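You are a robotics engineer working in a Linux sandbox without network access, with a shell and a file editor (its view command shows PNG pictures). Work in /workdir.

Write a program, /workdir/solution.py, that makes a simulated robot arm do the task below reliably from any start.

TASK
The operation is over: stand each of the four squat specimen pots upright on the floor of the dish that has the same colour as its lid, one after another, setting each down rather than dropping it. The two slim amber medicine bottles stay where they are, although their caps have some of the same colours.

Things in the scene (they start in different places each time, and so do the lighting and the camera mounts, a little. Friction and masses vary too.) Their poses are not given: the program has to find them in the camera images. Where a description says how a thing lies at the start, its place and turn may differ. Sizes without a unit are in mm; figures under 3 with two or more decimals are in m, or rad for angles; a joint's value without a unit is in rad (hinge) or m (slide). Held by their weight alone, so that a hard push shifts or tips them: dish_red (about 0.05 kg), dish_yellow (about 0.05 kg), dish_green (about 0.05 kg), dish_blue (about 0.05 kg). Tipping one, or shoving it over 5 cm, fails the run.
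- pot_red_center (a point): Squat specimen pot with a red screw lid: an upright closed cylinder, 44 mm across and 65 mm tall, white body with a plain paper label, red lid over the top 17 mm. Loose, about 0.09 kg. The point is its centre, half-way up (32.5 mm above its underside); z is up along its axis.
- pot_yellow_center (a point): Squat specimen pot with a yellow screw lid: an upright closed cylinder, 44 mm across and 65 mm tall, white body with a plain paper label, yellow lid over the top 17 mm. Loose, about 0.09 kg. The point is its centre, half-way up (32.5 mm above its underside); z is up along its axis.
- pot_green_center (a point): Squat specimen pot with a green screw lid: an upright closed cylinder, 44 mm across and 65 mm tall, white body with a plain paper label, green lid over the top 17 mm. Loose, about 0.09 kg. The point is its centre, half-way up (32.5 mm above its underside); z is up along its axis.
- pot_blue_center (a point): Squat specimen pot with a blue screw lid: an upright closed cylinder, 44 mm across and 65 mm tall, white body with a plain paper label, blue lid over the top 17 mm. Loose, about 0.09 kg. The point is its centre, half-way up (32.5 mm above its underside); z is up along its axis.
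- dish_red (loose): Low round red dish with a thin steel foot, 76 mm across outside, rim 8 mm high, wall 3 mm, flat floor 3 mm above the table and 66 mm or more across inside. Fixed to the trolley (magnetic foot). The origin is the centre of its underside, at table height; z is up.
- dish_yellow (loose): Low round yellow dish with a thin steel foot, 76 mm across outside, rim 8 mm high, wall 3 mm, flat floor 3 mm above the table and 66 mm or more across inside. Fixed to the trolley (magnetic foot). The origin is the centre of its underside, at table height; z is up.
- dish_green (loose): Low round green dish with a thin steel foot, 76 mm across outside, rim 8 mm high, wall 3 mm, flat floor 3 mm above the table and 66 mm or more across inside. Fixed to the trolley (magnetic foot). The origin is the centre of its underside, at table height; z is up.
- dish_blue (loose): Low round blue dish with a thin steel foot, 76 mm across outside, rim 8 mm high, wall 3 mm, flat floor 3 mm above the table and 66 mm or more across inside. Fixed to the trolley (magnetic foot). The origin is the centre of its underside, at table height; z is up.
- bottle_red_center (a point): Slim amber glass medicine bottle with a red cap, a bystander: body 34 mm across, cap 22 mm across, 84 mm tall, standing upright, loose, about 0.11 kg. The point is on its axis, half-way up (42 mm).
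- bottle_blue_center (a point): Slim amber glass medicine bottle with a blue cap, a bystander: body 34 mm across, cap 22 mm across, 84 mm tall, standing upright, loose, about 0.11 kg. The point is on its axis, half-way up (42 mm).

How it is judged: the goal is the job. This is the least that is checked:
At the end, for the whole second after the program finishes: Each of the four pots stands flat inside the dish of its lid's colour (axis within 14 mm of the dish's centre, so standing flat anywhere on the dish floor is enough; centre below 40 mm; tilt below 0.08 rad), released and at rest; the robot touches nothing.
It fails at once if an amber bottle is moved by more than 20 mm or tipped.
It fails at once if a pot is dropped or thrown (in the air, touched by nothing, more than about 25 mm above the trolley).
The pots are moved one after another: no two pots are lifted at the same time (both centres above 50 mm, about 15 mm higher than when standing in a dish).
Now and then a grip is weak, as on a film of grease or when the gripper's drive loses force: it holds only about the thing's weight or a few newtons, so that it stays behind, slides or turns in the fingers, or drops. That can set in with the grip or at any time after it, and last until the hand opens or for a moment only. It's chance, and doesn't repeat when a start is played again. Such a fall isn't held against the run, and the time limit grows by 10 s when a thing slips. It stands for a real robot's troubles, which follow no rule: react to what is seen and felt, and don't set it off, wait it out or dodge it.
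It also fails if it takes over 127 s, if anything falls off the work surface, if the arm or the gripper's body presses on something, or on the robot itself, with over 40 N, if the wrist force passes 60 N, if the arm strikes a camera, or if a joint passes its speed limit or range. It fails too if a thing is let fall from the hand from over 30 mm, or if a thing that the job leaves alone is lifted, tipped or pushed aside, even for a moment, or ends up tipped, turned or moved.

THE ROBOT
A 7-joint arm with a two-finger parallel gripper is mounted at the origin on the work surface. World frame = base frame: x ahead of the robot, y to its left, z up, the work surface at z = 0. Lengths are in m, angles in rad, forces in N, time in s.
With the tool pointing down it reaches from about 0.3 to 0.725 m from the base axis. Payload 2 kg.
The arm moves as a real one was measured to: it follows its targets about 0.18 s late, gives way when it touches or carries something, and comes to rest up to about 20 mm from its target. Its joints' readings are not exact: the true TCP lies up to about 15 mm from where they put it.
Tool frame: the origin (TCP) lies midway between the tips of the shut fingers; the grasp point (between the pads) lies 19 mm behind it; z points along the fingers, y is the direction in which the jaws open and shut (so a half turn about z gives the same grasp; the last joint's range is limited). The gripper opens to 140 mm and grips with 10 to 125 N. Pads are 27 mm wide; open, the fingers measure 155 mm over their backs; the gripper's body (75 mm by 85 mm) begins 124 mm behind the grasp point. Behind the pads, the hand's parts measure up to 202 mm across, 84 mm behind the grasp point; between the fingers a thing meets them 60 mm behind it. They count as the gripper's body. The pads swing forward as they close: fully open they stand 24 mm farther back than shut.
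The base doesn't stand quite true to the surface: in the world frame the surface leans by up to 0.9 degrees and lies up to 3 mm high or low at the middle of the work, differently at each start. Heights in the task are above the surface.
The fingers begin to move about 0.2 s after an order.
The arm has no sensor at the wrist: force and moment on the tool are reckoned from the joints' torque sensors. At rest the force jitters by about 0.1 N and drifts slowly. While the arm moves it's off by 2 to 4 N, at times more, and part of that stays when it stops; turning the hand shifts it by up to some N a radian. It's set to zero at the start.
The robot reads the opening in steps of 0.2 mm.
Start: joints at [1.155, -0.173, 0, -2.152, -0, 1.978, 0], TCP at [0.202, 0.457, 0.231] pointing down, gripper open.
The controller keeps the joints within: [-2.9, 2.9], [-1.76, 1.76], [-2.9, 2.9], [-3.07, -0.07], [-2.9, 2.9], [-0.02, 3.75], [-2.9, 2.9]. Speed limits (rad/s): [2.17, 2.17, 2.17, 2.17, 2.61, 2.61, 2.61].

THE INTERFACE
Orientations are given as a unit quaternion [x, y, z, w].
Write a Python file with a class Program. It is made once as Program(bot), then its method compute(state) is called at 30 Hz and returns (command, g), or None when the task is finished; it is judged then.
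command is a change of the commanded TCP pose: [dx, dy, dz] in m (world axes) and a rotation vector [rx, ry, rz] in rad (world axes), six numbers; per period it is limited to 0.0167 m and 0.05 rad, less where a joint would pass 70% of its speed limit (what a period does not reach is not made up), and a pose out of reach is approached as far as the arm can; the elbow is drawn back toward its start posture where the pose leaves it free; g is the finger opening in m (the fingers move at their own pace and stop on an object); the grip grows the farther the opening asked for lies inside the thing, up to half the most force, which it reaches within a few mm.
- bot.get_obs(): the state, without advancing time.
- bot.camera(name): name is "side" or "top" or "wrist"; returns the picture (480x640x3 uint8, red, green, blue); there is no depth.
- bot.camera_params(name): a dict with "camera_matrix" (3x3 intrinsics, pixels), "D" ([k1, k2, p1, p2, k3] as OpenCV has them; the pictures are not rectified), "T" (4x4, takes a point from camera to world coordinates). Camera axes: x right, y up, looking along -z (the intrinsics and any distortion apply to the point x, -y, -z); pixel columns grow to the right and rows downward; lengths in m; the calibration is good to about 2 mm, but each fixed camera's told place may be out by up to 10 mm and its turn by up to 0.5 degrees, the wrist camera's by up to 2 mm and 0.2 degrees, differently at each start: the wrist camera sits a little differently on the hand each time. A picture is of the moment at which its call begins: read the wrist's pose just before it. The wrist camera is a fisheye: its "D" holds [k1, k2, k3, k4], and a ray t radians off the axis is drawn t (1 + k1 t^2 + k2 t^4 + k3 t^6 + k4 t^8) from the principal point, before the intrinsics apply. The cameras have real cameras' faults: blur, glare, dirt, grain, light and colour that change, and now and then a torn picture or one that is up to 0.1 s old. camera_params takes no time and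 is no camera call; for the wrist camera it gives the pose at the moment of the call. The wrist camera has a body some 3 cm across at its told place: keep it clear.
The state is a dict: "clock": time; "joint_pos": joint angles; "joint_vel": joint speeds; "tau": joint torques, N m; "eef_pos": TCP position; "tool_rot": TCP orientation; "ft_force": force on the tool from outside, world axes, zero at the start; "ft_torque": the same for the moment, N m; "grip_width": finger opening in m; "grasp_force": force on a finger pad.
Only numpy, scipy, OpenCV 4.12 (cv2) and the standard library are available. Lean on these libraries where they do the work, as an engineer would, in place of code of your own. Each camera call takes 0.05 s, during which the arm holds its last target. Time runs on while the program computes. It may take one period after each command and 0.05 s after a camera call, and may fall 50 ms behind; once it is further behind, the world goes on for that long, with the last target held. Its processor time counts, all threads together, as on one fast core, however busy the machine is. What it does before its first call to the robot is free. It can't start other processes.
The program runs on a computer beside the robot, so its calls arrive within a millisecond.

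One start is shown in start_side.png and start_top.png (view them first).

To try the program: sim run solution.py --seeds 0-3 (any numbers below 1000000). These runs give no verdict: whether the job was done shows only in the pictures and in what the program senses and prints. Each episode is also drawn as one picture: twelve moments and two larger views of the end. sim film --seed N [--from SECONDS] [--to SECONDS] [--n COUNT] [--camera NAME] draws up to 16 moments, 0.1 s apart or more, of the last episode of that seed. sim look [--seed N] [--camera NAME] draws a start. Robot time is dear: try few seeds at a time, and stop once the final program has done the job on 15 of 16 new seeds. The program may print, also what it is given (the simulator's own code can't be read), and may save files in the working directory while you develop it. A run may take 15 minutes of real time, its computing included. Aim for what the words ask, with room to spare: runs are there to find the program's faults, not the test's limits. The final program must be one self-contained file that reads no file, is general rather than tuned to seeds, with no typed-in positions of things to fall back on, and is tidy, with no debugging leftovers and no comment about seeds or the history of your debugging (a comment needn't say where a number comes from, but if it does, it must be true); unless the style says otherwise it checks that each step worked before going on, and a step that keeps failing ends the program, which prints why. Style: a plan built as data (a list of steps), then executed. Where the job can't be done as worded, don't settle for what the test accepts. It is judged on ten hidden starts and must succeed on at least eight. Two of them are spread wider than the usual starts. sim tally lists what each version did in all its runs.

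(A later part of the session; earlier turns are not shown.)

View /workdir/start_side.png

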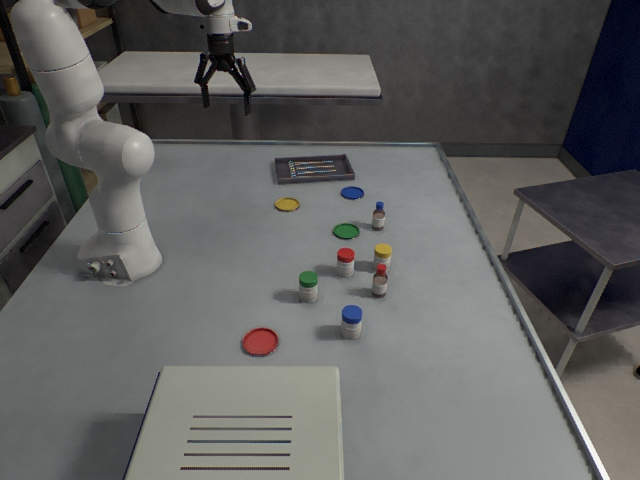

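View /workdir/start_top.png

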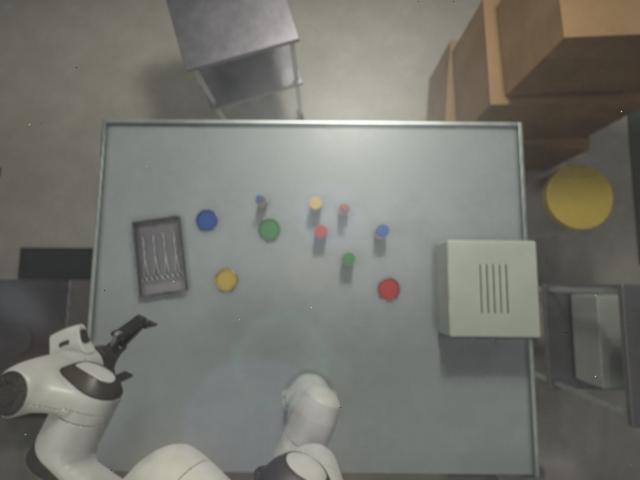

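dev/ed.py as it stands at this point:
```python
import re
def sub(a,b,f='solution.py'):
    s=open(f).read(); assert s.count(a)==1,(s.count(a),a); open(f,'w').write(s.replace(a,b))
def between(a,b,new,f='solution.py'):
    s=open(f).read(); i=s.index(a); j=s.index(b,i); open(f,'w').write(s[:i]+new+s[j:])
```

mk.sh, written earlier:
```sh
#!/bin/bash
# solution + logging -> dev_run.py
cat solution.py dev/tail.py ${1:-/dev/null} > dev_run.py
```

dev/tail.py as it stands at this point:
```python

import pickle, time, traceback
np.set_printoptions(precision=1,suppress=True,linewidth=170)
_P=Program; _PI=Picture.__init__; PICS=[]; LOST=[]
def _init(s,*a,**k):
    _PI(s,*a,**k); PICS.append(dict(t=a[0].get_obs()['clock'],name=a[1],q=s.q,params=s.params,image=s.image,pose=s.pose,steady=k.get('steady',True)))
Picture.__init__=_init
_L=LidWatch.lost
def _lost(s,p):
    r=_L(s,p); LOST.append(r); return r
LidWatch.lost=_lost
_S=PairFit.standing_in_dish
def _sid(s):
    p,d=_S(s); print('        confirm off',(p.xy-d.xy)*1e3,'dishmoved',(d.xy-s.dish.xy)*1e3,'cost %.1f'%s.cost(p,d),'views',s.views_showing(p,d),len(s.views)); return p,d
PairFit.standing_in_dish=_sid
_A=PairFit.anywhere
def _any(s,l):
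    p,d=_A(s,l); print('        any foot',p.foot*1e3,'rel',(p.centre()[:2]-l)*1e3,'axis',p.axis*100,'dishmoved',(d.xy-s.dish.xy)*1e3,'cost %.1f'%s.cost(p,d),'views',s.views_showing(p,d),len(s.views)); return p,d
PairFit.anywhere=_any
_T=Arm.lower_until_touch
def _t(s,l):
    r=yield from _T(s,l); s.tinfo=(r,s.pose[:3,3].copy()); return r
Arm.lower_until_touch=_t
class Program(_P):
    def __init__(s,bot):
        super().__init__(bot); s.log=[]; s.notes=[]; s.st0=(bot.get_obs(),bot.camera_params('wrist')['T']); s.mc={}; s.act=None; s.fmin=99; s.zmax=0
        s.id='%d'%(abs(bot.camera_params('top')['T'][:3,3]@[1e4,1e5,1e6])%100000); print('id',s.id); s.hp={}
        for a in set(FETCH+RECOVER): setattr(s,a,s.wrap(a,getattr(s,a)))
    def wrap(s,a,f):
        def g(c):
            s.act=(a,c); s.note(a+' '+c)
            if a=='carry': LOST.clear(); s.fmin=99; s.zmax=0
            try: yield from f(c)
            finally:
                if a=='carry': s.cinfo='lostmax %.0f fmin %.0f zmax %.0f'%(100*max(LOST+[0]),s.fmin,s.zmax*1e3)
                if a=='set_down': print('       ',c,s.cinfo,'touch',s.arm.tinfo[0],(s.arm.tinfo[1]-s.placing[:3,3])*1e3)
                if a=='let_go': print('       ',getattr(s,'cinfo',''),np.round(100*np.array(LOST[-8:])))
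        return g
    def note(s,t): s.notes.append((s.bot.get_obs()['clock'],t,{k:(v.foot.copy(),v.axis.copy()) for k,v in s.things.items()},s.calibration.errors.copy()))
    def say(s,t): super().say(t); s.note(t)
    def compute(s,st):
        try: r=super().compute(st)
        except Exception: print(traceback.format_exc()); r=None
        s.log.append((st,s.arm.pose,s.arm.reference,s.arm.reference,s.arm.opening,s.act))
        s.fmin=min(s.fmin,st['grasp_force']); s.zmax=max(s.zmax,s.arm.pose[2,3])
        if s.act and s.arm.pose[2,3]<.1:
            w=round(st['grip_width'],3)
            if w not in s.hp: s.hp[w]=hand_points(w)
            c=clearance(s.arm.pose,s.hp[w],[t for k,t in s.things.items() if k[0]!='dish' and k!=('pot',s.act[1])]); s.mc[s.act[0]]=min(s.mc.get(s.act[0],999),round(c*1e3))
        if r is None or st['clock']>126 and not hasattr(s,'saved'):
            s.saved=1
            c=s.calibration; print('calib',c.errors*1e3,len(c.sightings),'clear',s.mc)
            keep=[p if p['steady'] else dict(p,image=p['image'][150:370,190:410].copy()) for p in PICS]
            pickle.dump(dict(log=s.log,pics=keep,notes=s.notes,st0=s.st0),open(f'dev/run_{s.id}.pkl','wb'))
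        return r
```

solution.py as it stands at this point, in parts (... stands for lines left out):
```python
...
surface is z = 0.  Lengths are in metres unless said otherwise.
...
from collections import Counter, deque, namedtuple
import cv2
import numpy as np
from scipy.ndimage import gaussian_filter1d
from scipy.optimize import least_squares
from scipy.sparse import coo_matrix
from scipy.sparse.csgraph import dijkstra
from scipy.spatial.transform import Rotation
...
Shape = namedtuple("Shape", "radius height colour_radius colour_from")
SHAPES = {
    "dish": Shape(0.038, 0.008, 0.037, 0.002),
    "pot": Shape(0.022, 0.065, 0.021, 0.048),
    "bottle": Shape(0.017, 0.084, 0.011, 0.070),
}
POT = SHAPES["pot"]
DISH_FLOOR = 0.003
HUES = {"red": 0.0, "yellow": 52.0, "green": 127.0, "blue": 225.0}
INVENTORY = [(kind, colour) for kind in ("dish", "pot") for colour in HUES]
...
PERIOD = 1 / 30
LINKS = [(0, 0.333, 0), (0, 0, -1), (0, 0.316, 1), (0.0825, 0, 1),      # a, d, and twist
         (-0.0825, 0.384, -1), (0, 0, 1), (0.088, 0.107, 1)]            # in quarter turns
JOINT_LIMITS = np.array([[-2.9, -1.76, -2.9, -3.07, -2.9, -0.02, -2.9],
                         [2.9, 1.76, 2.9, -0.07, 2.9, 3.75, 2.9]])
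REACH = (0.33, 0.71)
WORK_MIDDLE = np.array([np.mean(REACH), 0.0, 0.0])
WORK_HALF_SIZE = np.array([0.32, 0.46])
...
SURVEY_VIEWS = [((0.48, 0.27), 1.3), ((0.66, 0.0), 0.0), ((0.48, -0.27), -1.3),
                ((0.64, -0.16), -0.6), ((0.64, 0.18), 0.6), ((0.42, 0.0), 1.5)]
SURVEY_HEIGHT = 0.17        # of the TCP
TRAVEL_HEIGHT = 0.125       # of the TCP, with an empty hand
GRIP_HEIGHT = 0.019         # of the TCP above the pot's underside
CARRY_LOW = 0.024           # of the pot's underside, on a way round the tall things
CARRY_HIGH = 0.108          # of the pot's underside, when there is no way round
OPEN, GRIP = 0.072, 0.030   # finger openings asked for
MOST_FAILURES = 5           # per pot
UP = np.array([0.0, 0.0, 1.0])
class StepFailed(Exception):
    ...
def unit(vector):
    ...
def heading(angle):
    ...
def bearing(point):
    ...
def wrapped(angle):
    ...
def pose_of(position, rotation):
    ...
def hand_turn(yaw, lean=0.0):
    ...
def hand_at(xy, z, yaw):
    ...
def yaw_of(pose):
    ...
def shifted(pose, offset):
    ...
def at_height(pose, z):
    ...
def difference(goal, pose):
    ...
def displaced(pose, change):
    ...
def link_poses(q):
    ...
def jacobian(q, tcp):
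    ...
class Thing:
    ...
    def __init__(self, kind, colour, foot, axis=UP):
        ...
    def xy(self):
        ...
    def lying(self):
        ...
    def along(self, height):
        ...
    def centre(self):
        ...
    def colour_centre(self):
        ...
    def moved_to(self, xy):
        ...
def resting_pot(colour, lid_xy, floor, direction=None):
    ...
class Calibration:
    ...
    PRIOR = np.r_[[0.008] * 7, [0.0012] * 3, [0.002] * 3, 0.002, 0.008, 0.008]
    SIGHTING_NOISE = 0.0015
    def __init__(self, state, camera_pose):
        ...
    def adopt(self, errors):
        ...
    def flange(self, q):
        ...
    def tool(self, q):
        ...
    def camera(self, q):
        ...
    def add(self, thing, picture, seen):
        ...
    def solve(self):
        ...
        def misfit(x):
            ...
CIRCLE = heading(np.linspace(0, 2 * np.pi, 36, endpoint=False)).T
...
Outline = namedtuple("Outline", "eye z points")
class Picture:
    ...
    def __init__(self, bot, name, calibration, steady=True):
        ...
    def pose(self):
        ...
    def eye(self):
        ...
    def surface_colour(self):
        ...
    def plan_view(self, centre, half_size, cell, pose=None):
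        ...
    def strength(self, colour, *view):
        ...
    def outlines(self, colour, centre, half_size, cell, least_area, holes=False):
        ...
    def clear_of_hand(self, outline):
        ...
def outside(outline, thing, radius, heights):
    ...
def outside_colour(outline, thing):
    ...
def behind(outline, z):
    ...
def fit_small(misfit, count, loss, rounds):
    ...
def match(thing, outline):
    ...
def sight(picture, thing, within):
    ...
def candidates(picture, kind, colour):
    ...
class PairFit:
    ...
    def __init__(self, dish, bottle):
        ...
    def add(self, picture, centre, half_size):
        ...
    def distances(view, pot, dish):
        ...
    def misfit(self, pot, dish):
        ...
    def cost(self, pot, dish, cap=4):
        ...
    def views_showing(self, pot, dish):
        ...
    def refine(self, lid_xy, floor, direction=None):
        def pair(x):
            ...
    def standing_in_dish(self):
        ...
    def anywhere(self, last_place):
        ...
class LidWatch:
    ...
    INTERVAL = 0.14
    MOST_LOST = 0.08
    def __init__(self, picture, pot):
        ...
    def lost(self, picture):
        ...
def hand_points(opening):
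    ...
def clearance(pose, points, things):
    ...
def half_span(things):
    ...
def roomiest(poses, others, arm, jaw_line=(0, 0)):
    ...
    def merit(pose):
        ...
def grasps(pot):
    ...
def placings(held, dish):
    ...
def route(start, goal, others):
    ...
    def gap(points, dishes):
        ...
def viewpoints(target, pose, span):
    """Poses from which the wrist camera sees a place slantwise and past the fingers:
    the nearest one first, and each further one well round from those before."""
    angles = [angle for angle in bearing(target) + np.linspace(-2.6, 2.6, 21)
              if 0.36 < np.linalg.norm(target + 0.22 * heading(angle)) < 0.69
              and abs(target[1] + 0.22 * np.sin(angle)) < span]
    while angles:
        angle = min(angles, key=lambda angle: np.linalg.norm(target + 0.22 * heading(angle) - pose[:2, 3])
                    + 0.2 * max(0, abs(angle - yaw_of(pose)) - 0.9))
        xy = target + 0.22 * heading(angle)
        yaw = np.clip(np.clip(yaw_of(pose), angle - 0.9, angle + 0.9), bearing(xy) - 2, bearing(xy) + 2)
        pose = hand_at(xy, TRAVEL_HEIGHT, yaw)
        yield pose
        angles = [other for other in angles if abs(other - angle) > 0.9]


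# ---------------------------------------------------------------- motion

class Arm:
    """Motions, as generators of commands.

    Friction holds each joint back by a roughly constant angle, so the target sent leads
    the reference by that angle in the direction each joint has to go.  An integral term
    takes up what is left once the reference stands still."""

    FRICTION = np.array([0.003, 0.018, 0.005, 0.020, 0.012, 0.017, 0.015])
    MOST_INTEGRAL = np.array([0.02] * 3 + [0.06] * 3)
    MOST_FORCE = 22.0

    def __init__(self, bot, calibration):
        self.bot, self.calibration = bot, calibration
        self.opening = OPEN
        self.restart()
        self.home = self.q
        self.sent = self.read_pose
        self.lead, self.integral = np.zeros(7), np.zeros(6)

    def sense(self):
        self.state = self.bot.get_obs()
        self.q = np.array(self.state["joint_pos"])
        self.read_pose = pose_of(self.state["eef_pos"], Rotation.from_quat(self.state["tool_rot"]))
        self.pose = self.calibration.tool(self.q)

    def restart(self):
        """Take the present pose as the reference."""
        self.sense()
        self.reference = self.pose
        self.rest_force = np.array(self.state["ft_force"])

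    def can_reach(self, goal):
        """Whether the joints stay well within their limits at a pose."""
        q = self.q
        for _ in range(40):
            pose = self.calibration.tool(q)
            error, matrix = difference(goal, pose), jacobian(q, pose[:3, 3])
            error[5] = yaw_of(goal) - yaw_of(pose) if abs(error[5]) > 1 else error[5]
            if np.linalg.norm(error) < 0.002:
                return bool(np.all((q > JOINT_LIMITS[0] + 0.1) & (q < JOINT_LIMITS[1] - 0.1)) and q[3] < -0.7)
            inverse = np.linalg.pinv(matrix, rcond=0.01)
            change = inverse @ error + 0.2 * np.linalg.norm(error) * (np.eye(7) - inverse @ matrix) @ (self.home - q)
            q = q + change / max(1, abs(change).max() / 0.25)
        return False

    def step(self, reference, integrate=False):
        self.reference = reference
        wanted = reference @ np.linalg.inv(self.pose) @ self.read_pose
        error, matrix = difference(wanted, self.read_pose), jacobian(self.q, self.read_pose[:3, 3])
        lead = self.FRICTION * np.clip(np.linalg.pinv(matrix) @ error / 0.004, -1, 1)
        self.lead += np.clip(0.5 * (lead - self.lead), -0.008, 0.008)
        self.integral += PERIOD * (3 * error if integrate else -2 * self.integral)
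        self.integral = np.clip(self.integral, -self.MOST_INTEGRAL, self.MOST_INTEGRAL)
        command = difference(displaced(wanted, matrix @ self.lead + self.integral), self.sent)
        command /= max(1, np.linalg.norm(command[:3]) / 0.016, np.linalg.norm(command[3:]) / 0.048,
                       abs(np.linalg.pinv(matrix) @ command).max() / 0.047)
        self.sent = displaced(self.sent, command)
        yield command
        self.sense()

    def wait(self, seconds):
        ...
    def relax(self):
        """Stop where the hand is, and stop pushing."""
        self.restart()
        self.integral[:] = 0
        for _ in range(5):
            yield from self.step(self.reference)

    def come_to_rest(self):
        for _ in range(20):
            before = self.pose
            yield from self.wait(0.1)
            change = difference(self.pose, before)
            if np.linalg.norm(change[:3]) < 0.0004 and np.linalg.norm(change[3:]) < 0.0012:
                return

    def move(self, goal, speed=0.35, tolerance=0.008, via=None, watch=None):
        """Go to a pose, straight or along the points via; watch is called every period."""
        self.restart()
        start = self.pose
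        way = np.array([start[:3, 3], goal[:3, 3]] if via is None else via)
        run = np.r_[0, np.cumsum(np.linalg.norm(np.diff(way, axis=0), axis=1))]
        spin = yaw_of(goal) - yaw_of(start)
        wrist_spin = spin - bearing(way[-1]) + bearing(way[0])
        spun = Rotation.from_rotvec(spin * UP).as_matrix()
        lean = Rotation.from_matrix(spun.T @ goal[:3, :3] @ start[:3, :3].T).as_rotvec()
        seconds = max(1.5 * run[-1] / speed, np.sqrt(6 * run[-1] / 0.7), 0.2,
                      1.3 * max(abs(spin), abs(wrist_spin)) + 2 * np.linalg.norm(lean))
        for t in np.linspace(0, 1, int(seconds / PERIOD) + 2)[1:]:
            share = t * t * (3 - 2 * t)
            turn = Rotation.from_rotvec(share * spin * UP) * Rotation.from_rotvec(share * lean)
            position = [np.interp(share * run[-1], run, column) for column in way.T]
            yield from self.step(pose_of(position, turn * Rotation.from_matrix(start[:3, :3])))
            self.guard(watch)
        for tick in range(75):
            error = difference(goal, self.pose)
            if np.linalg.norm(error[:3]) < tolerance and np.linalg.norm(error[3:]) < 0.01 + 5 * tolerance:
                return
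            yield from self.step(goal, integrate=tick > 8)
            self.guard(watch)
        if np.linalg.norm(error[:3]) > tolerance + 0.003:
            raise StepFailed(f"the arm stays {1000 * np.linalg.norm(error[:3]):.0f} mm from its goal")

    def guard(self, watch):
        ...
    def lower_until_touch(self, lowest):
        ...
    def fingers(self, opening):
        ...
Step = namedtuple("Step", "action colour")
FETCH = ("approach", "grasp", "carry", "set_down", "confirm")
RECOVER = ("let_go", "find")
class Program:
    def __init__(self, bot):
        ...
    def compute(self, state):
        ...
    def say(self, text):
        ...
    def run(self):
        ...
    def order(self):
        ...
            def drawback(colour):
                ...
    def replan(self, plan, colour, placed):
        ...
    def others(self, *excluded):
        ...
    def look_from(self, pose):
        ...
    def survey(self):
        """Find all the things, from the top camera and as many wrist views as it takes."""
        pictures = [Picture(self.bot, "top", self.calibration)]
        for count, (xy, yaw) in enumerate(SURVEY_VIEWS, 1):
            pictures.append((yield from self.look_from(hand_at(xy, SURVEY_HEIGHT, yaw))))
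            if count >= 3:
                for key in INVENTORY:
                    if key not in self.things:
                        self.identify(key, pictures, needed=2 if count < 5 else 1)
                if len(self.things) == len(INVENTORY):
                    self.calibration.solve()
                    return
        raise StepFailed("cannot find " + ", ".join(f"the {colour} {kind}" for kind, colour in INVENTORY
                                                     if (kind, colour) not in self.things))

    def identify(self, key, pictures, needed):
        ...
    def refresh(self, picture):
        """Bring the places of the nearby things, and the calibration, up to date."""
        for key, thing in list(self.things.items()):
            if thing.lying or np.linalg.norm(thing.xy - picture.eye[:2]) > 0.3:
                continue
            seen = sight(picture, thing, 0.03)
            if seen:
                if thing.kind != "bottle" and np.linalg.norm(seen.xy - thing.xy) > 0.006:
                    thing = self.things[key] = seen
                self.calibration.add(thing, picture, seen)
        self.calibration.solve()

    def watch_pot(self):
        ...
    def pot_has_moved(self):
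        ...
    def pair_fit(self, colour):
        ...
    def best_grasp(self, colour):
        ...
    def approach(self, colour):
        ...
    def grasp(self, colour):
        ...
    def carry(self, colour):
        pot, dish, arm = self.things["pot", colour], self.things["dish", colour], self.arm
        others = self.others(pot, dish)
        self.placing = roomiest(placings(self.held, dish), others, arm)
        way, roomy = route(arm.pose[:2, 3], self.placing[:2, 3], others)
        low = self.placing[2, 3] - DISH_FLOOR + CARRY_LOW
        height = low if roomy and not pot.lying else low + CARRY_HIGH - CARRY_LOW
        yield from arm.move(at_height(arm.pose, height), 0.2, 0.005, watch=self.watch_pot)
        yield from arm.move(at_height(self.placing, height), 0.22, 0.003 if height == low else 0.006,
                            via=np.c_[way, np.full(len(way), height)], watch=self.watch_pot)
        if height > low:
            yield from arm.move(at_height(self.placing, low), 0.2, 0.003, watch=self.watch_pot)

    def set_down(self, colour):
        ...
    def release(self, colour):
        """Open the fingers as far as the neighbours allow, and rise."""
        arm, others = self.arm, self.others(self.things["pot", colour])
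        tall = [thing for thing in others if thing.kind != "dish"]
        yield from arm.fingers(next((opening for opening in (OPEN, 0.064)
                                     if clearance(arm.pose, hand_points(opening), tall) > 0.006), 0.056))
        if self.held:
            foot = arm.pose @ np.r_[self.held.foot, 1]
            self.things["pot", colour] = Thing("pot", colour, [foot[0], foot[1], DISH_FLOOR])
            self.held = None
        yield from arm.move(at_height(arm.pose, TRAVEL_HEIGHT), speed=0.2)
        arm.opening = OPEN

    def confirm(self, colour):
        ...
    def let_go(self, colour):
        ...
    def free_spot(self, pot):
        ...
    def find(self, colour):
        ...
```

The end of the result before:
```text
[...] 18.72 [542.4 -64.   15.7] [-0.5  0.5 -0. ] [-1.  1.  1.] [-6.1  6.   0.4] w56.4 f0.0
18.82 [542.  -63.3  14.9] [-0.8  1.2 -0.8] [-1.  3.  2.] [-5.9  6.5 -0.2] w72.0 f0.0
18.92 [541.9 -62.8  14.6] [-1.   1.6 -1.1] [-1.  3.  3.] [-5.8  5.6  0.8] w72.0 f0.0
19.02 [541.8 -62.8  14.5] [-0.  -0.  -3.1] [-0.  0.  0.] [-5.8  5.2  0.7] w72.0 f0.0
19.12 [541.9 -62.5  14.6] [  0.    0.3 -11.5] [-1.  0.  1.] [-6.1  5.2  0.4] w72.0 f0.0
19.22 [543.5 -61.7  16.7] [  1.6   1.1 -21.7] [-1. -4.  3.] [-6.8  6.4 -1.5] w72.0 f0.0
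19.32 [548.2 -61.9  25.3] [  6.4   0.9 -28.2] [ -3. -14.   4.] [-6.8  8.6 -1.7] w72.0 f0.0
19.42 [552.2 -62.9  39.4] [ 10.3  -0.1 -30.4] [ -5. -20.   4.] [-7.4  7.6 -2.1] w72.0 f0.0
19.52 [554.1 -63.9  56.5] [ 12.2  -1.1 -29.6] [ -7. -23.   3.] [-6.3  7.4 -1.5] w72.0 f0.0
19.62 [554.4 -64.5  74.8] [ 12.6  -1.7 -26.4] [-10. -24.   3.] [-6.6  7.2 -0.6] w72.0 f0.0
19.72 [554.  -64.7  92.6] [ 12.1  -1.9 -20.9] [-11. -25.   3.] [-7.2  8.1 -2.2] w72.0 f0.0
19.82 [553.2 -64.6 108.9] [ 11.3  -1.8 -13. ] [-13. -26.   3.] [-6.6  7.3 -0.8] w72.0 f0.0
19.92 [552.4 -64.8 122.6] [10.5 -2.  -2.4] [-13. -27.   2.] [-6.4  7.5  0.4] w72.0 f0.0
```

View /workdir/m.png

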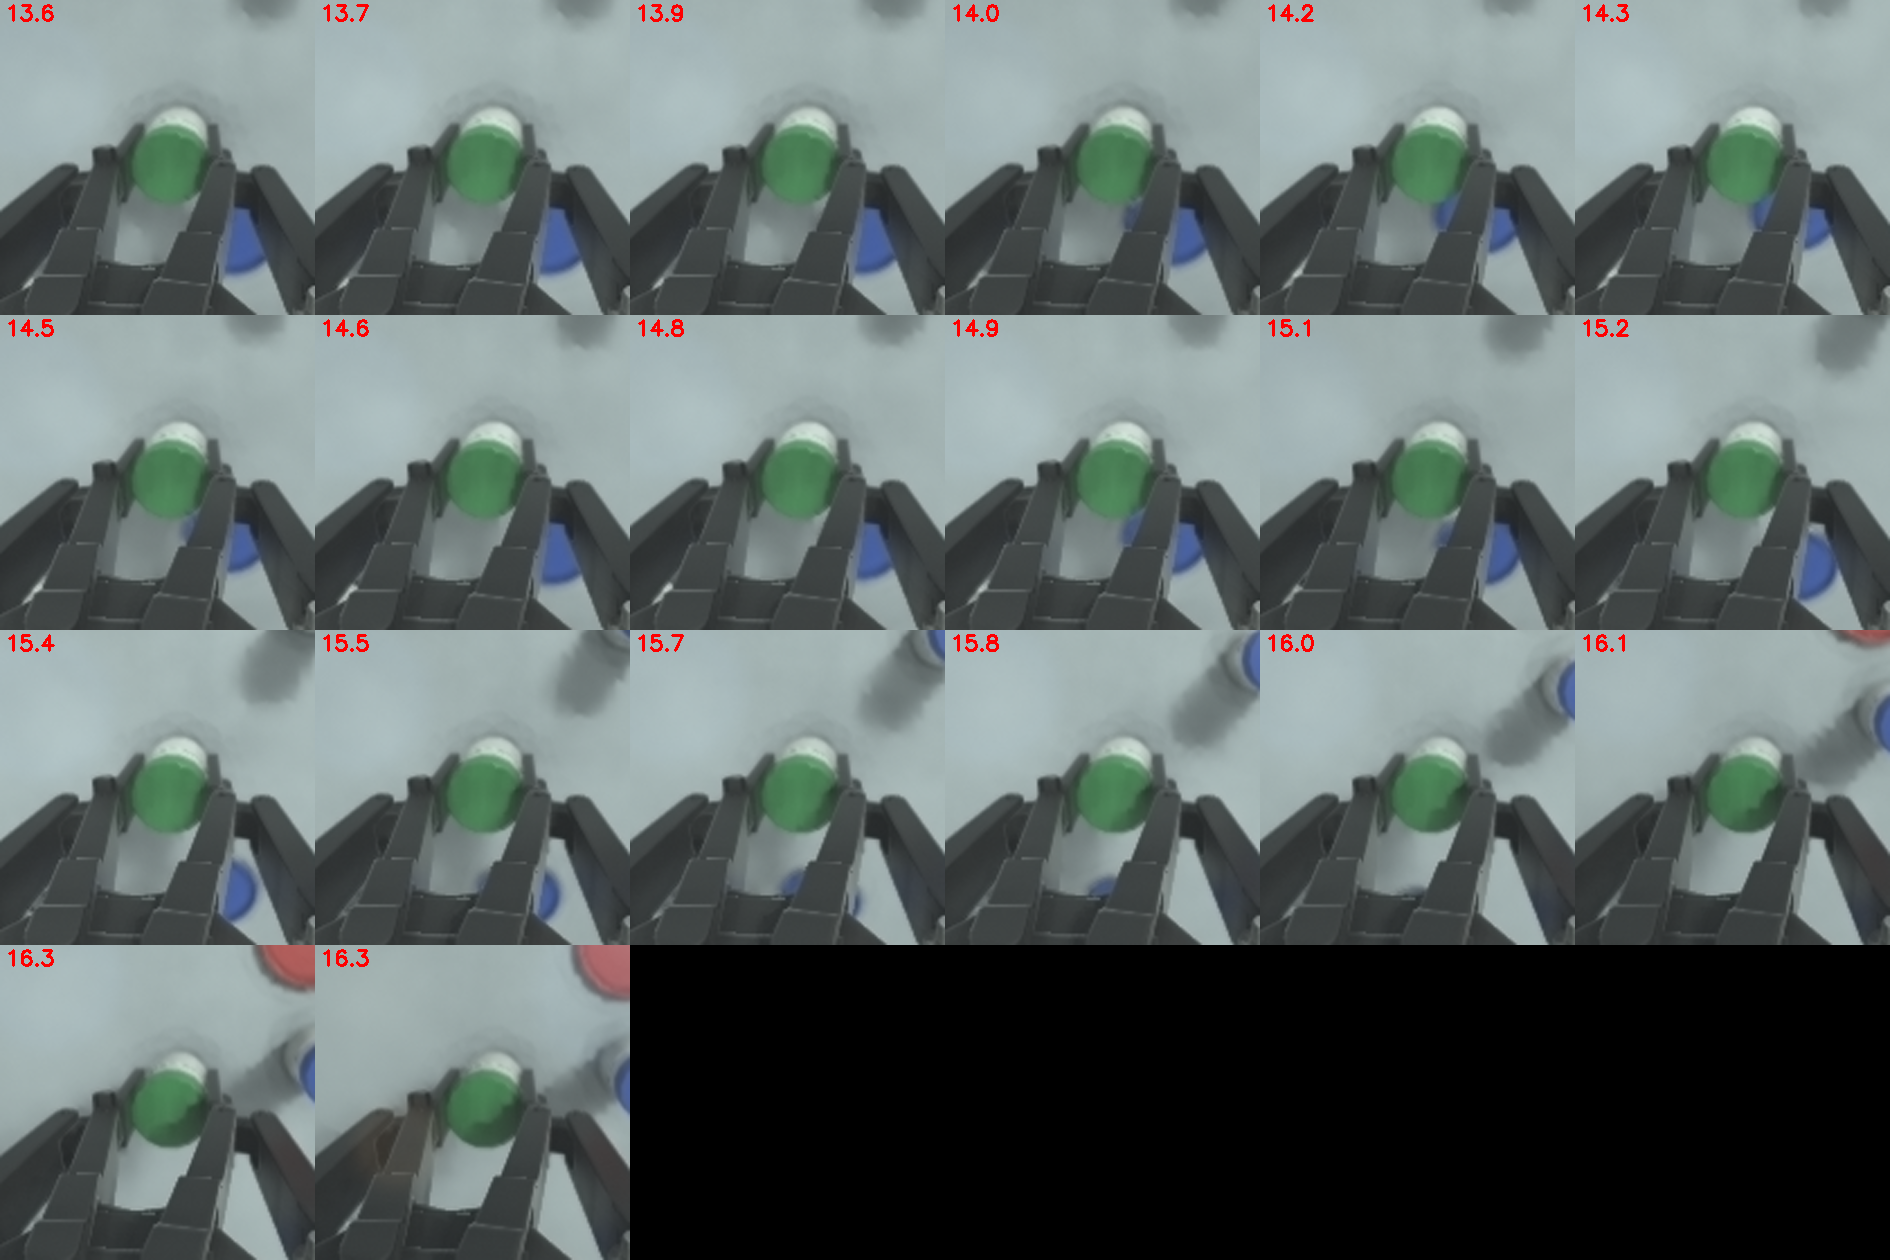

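```bash
cd /workdir; cat > dev/e2.py <<'E'
from ed import *
between('    Friction holds each joint','    def sense(','''    Friction holds each joint back by a roughly constant angle, so the target sent leads
    the reference by that angle in the direction each joint last had to go.  An integral
    term takes up the error that is left once the arm's lag has passed."""

    LAG = 0.2
    FRICTION = np.array([0.002, 0.016, 0.003, 0.016, 0.008, 0.015, 0.012])
    GAIN = 2.0
    MOST_ERROR = np.array([0.005] * 3 + [0.015] * 3)       # that the integral term takes in
    MOST_INTEGRAL = np.array([0.02] * 3 + [0.06] * 3)
    MOST_FORCE = 22.0

    def __init__(self, bot, calibration):
        self.bot, self.calibration = bot, calibration
        self.opening = OPEN
        self.restart()
        self.home, self.sent = self.q, self.read_pose

''')
between('    def restart(','    def can_reach','''    def restart(self):
        """Take the present pose as the reference."""
        self.sense()
        self.reference, self.aim = self.pose, self.read_pose
        self.history = deque([(-np.inf, self.pose)])
        self.lead, self.integral = np.zeros(7), np.zeros(6)
        self.rest_force = np.array(self.state["ft_force"])

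''')
between('    def step(','        command /= max','''    def step(self, reference):
        now = self.state["clock"]
        while len(self.history) > 1 and self.history[1][0] <= now - self.LAG:
            self.history.popleft()
        error = np.clip(difference(self.history[0][1], self.pose), -self.MOST_ERROR, self.MOST_ERROR)
        self.integral = np.clip(self.integral + self.GAIN * PERIOD * error, -self.MOST_INTEGRAL, self.MOST_INTEGRAL)
        self.history.append((now, reference))
        aim = displaced(reference @ np.linalg.inv(self.pose) @ self.read_pose, self.integral)
        matrix = jacobian(self.q, self.read_pose[:3, 3])
        inverse = np.linalg.pinv(matrix)
        self.lead = np.clip(self.lead + 4 * inverse @ difference(aim, self.aim), -self.FRICTION, self.FRICTION)
        self.reference, self.aim = reference, aim
        command = difference(displaced(aim, matrix @ self.lead), self.sent)
''')
sub('abs(np.linalg.pinv(matrix) @ command)','abs(inverse @ command)')
between('        self.restart()\n        self.integral[:] = 0','    def come_to_rest','''        self.restart()
        for _ in range(5):
            self.integral[:] = 0
            yield from self.step(self.reference)

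''')
sub('''        self.restart()
        start = self.pose
''','''        start, self.rest_force = self.reference, np.array(self.state["ft_force"])
''')
sub('''        for tick in range(75):
            error = difference(goal, self.pose)
            if np.linalg.norm(error[:3]) < tolerance and np.linalg.norm(error[3:]) < 0.01 + 5 * tolerance:
                return
            yield from self.step(goal, integrate=tick > 8)
            self.guard(watch)
''','''        for _ in range(75):
            before = self.pose
            yield from self.step(goal)
            self.guard(watch)
            error, travel = difference(goal, self.pose), np.linalg.norm(self.pose[:3, 3] - before[:3, 3])
            if (np.linalg.norm(error[:3]) < tolerance and travel < tolerance / 5
                    and np.linalg.norm(error[3:]) < 0.01 + 5 * tolerance):
                return
''')
sub('''                    self.calibration.solve()
                    return''','''                    self.calibration.solve()
                    self.arm.restart()
                    return''')
sub('''        way, roomy = route(arm.pose[:2, 3],''','''        way, roomy = route(arm.reference[:2, 3],''')
sub('yield from arm.move(at_height(arm.pose, height), 0.2','yield from arm.move(at_height(arm.reference, height), 0.2')
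sub('yield from arm.move(at_height(arm.pose, TRAVEL_HEIGHT)','yield from arm.move(at_height(arm.reference, TRAVEL_HEIGHT)')
E
PYTHONPATH=dev python3 dev/e2.py
sed -i 's/s.arm.reference,s.arm.reference,s.arm.opening,s.act)/s.arm.reference,s.arm.history[0][1],s.arm.opening,s.act,s.arm.sent,s.arm.lead.copy(),s.arm.integral.copy())/' dev/tail.py
cat > dev/x2.py <<'E'
def _run(s):
    a=s.arm
    for xy,yaw in[((.6,-.26),-1.5),((.4,.1),.8),((.68,.1),0)]:
        for z,v,tol in[(.24,.35,.006),(.21,.35,.004),(.135,.1,.0025),(.16,.2,.005)]:
            t=a.state['clock']; yield from a.move(hand_at(xy,z,yaw),v,tol); print('%.1f %.1f'%(t,a.state['clock']-t),difference(a.pose,a.reference)*1e3)
            if z<.14: yield from a.wait(.7); print('    ',difference(a.pose,a.reference)*1e3)
        yield from a.move(hand_at((xy[0]-.05,xy[1]+.12),.16,yaw),.22,.003); print('%.1f'%a.state['clock'],difference(a.pose,a.reference)*1e3)
        yield from a.lower_until_touch(.138); print(difference(a.pose,a.reference)*1e3)
Program.run=_run
E
cat > dev/t5.py <<'E'
exec(open('dev/ld.py').read())
def frames(i):
    d,cal,P=load(i);out=[]
    for n,nx in zip(d['notes'],d['notes'][1:]+[(1e9,)]):
        if not n[1].startswith('carry') or 'fail' in n[1]: continue
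        cal.adopt(n[3]);col=n[1].split()[1];ref=[p for p in P if p.t<=n[0]+1e-6][-1];T=cal.tool(ref.q)
        f=n[2]['pot',col][0];pot=Thing('pot',col,T[:3,3]+T[:3,:3]@((f-T[:3,3])@T[:3,:3]*[1,0,1]));F=[]
        for p in d['pics']:
            if not p['steady'] and n[0]<p['t']<=nx[0]+1e-6:
                o=Picture.__new__(Picture);o.__dict__.update(ref.__dict__);o.image=ref.image.copy();o.image[150:370,190:410]=p['image'];o.t=p['t'];F.append(o)
        yield ref,pot,F
if __name__=='__main__':
  rows=[]
  for ref,pot,F in frames(20070):
    w=LidWatch(ref,pot);r=[]
    for p in(ref,F[-1]):
        s=p.strength(pot.colour,*w.view);r+=[p.plan_view(*w.view)[...,::-1],cv2.cvtColor(np.uint8(np.clip(s*500,0,255)),cv2.COLOR_GRAY2BGR)]
    r.append(cv2.cvtColor(np.uint8(w.lid*128+(s>np.median(s[w.core])/2)*127),cv2.COLOR_GRAY2BGR));rows.append(np.hstack(r))
  cv2.imwrite('m.png',cv2.resize(np.vstack(rows),None,fx=4,fy=4))
E
python3 dev/t5.py; dev/mk.sh dev/x2.py; sim run dev_run.py --seeds 3
```

View /workdir/m.png

```text
seed 3: ran (42.53 s)
  peaks (forces smoothed over 0.04 s; joint_speed as a share of its limit): {'wrist_N': 1.73, 'joint_speed': 0.52}
  printed:
    id 15741
    0.0 3.7 [ 2.3 -1.7 -2.9 -7.6  9.9 -0.7]
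    3.7 1.0 [ 2.4 -2.7  1.5  1.5  0.9 -8.9]
    4.7 3.6 [ 0.3  3.4  0.8 -0.1  0.3 -0. ]
         [-5.6  0.8 -3.6  2.6  9.4 -4.1]
    9.1 3.0 [  5.1   1.3   5.   -3.6 -11.3   4.1]
    14.4 [-2.   1.9 -1.3 -1.9 -1.7  0.6]
    [-4.   1.5 -5.6  4.9 22.5 -1.1]
    15.3 3.0 [ 0.2 -1.7 -0.4 -0.6 -2.9 -5.6]
    18.3 2.7 [-1.   1.2  1.5  2.6  5.1 -0.4]
    21.0 1.4 [-1.4 -0.1 -1.9 -0.2  2.3  0.8]
         [ 0.6  0.5 -1.4  1.4 -3.4  0.9]
    23.1 3.0 [  5.9   1.6   3.2   4.2 -16.5   0.2]
    27.7 [ 0.1 -1.3 -0.5  1.2 -3.2 -2.9]
    [-1.6 -0.4  2.6 -0.9  8.7 -1.7]
    28.9 3.5 [ 5.6  0.7 -1.5  3.2  5.4 -2.7]
    32.5 0.8 [-1.3  0.3 -3.4 -0.9  7.7  2.9]
    33.2 2.5 [-0.6  1.2  2.1  0.8 -1.2  0.5]
         [-0.8  0.5  1.   1.5  0.4 -0.7]
    36.5 3.0 [  3.8   2.8   4.5   2.8 -10.6   3.8]
    40.7 [-2.7  1.1  0.1 -1.2  3.   2.6]
    [ -8.6  -6.2 -11.5 -10.1  22.8  -4.4]
    calib [0. 0. 0. 0. 0. 0. 0. 0. 0. 0. 0. 0. 0. 0. 0. 0.] 0 clear {}
seed 3 drawn, picture: /workdir/pics/film_7_3.png
1 run
```

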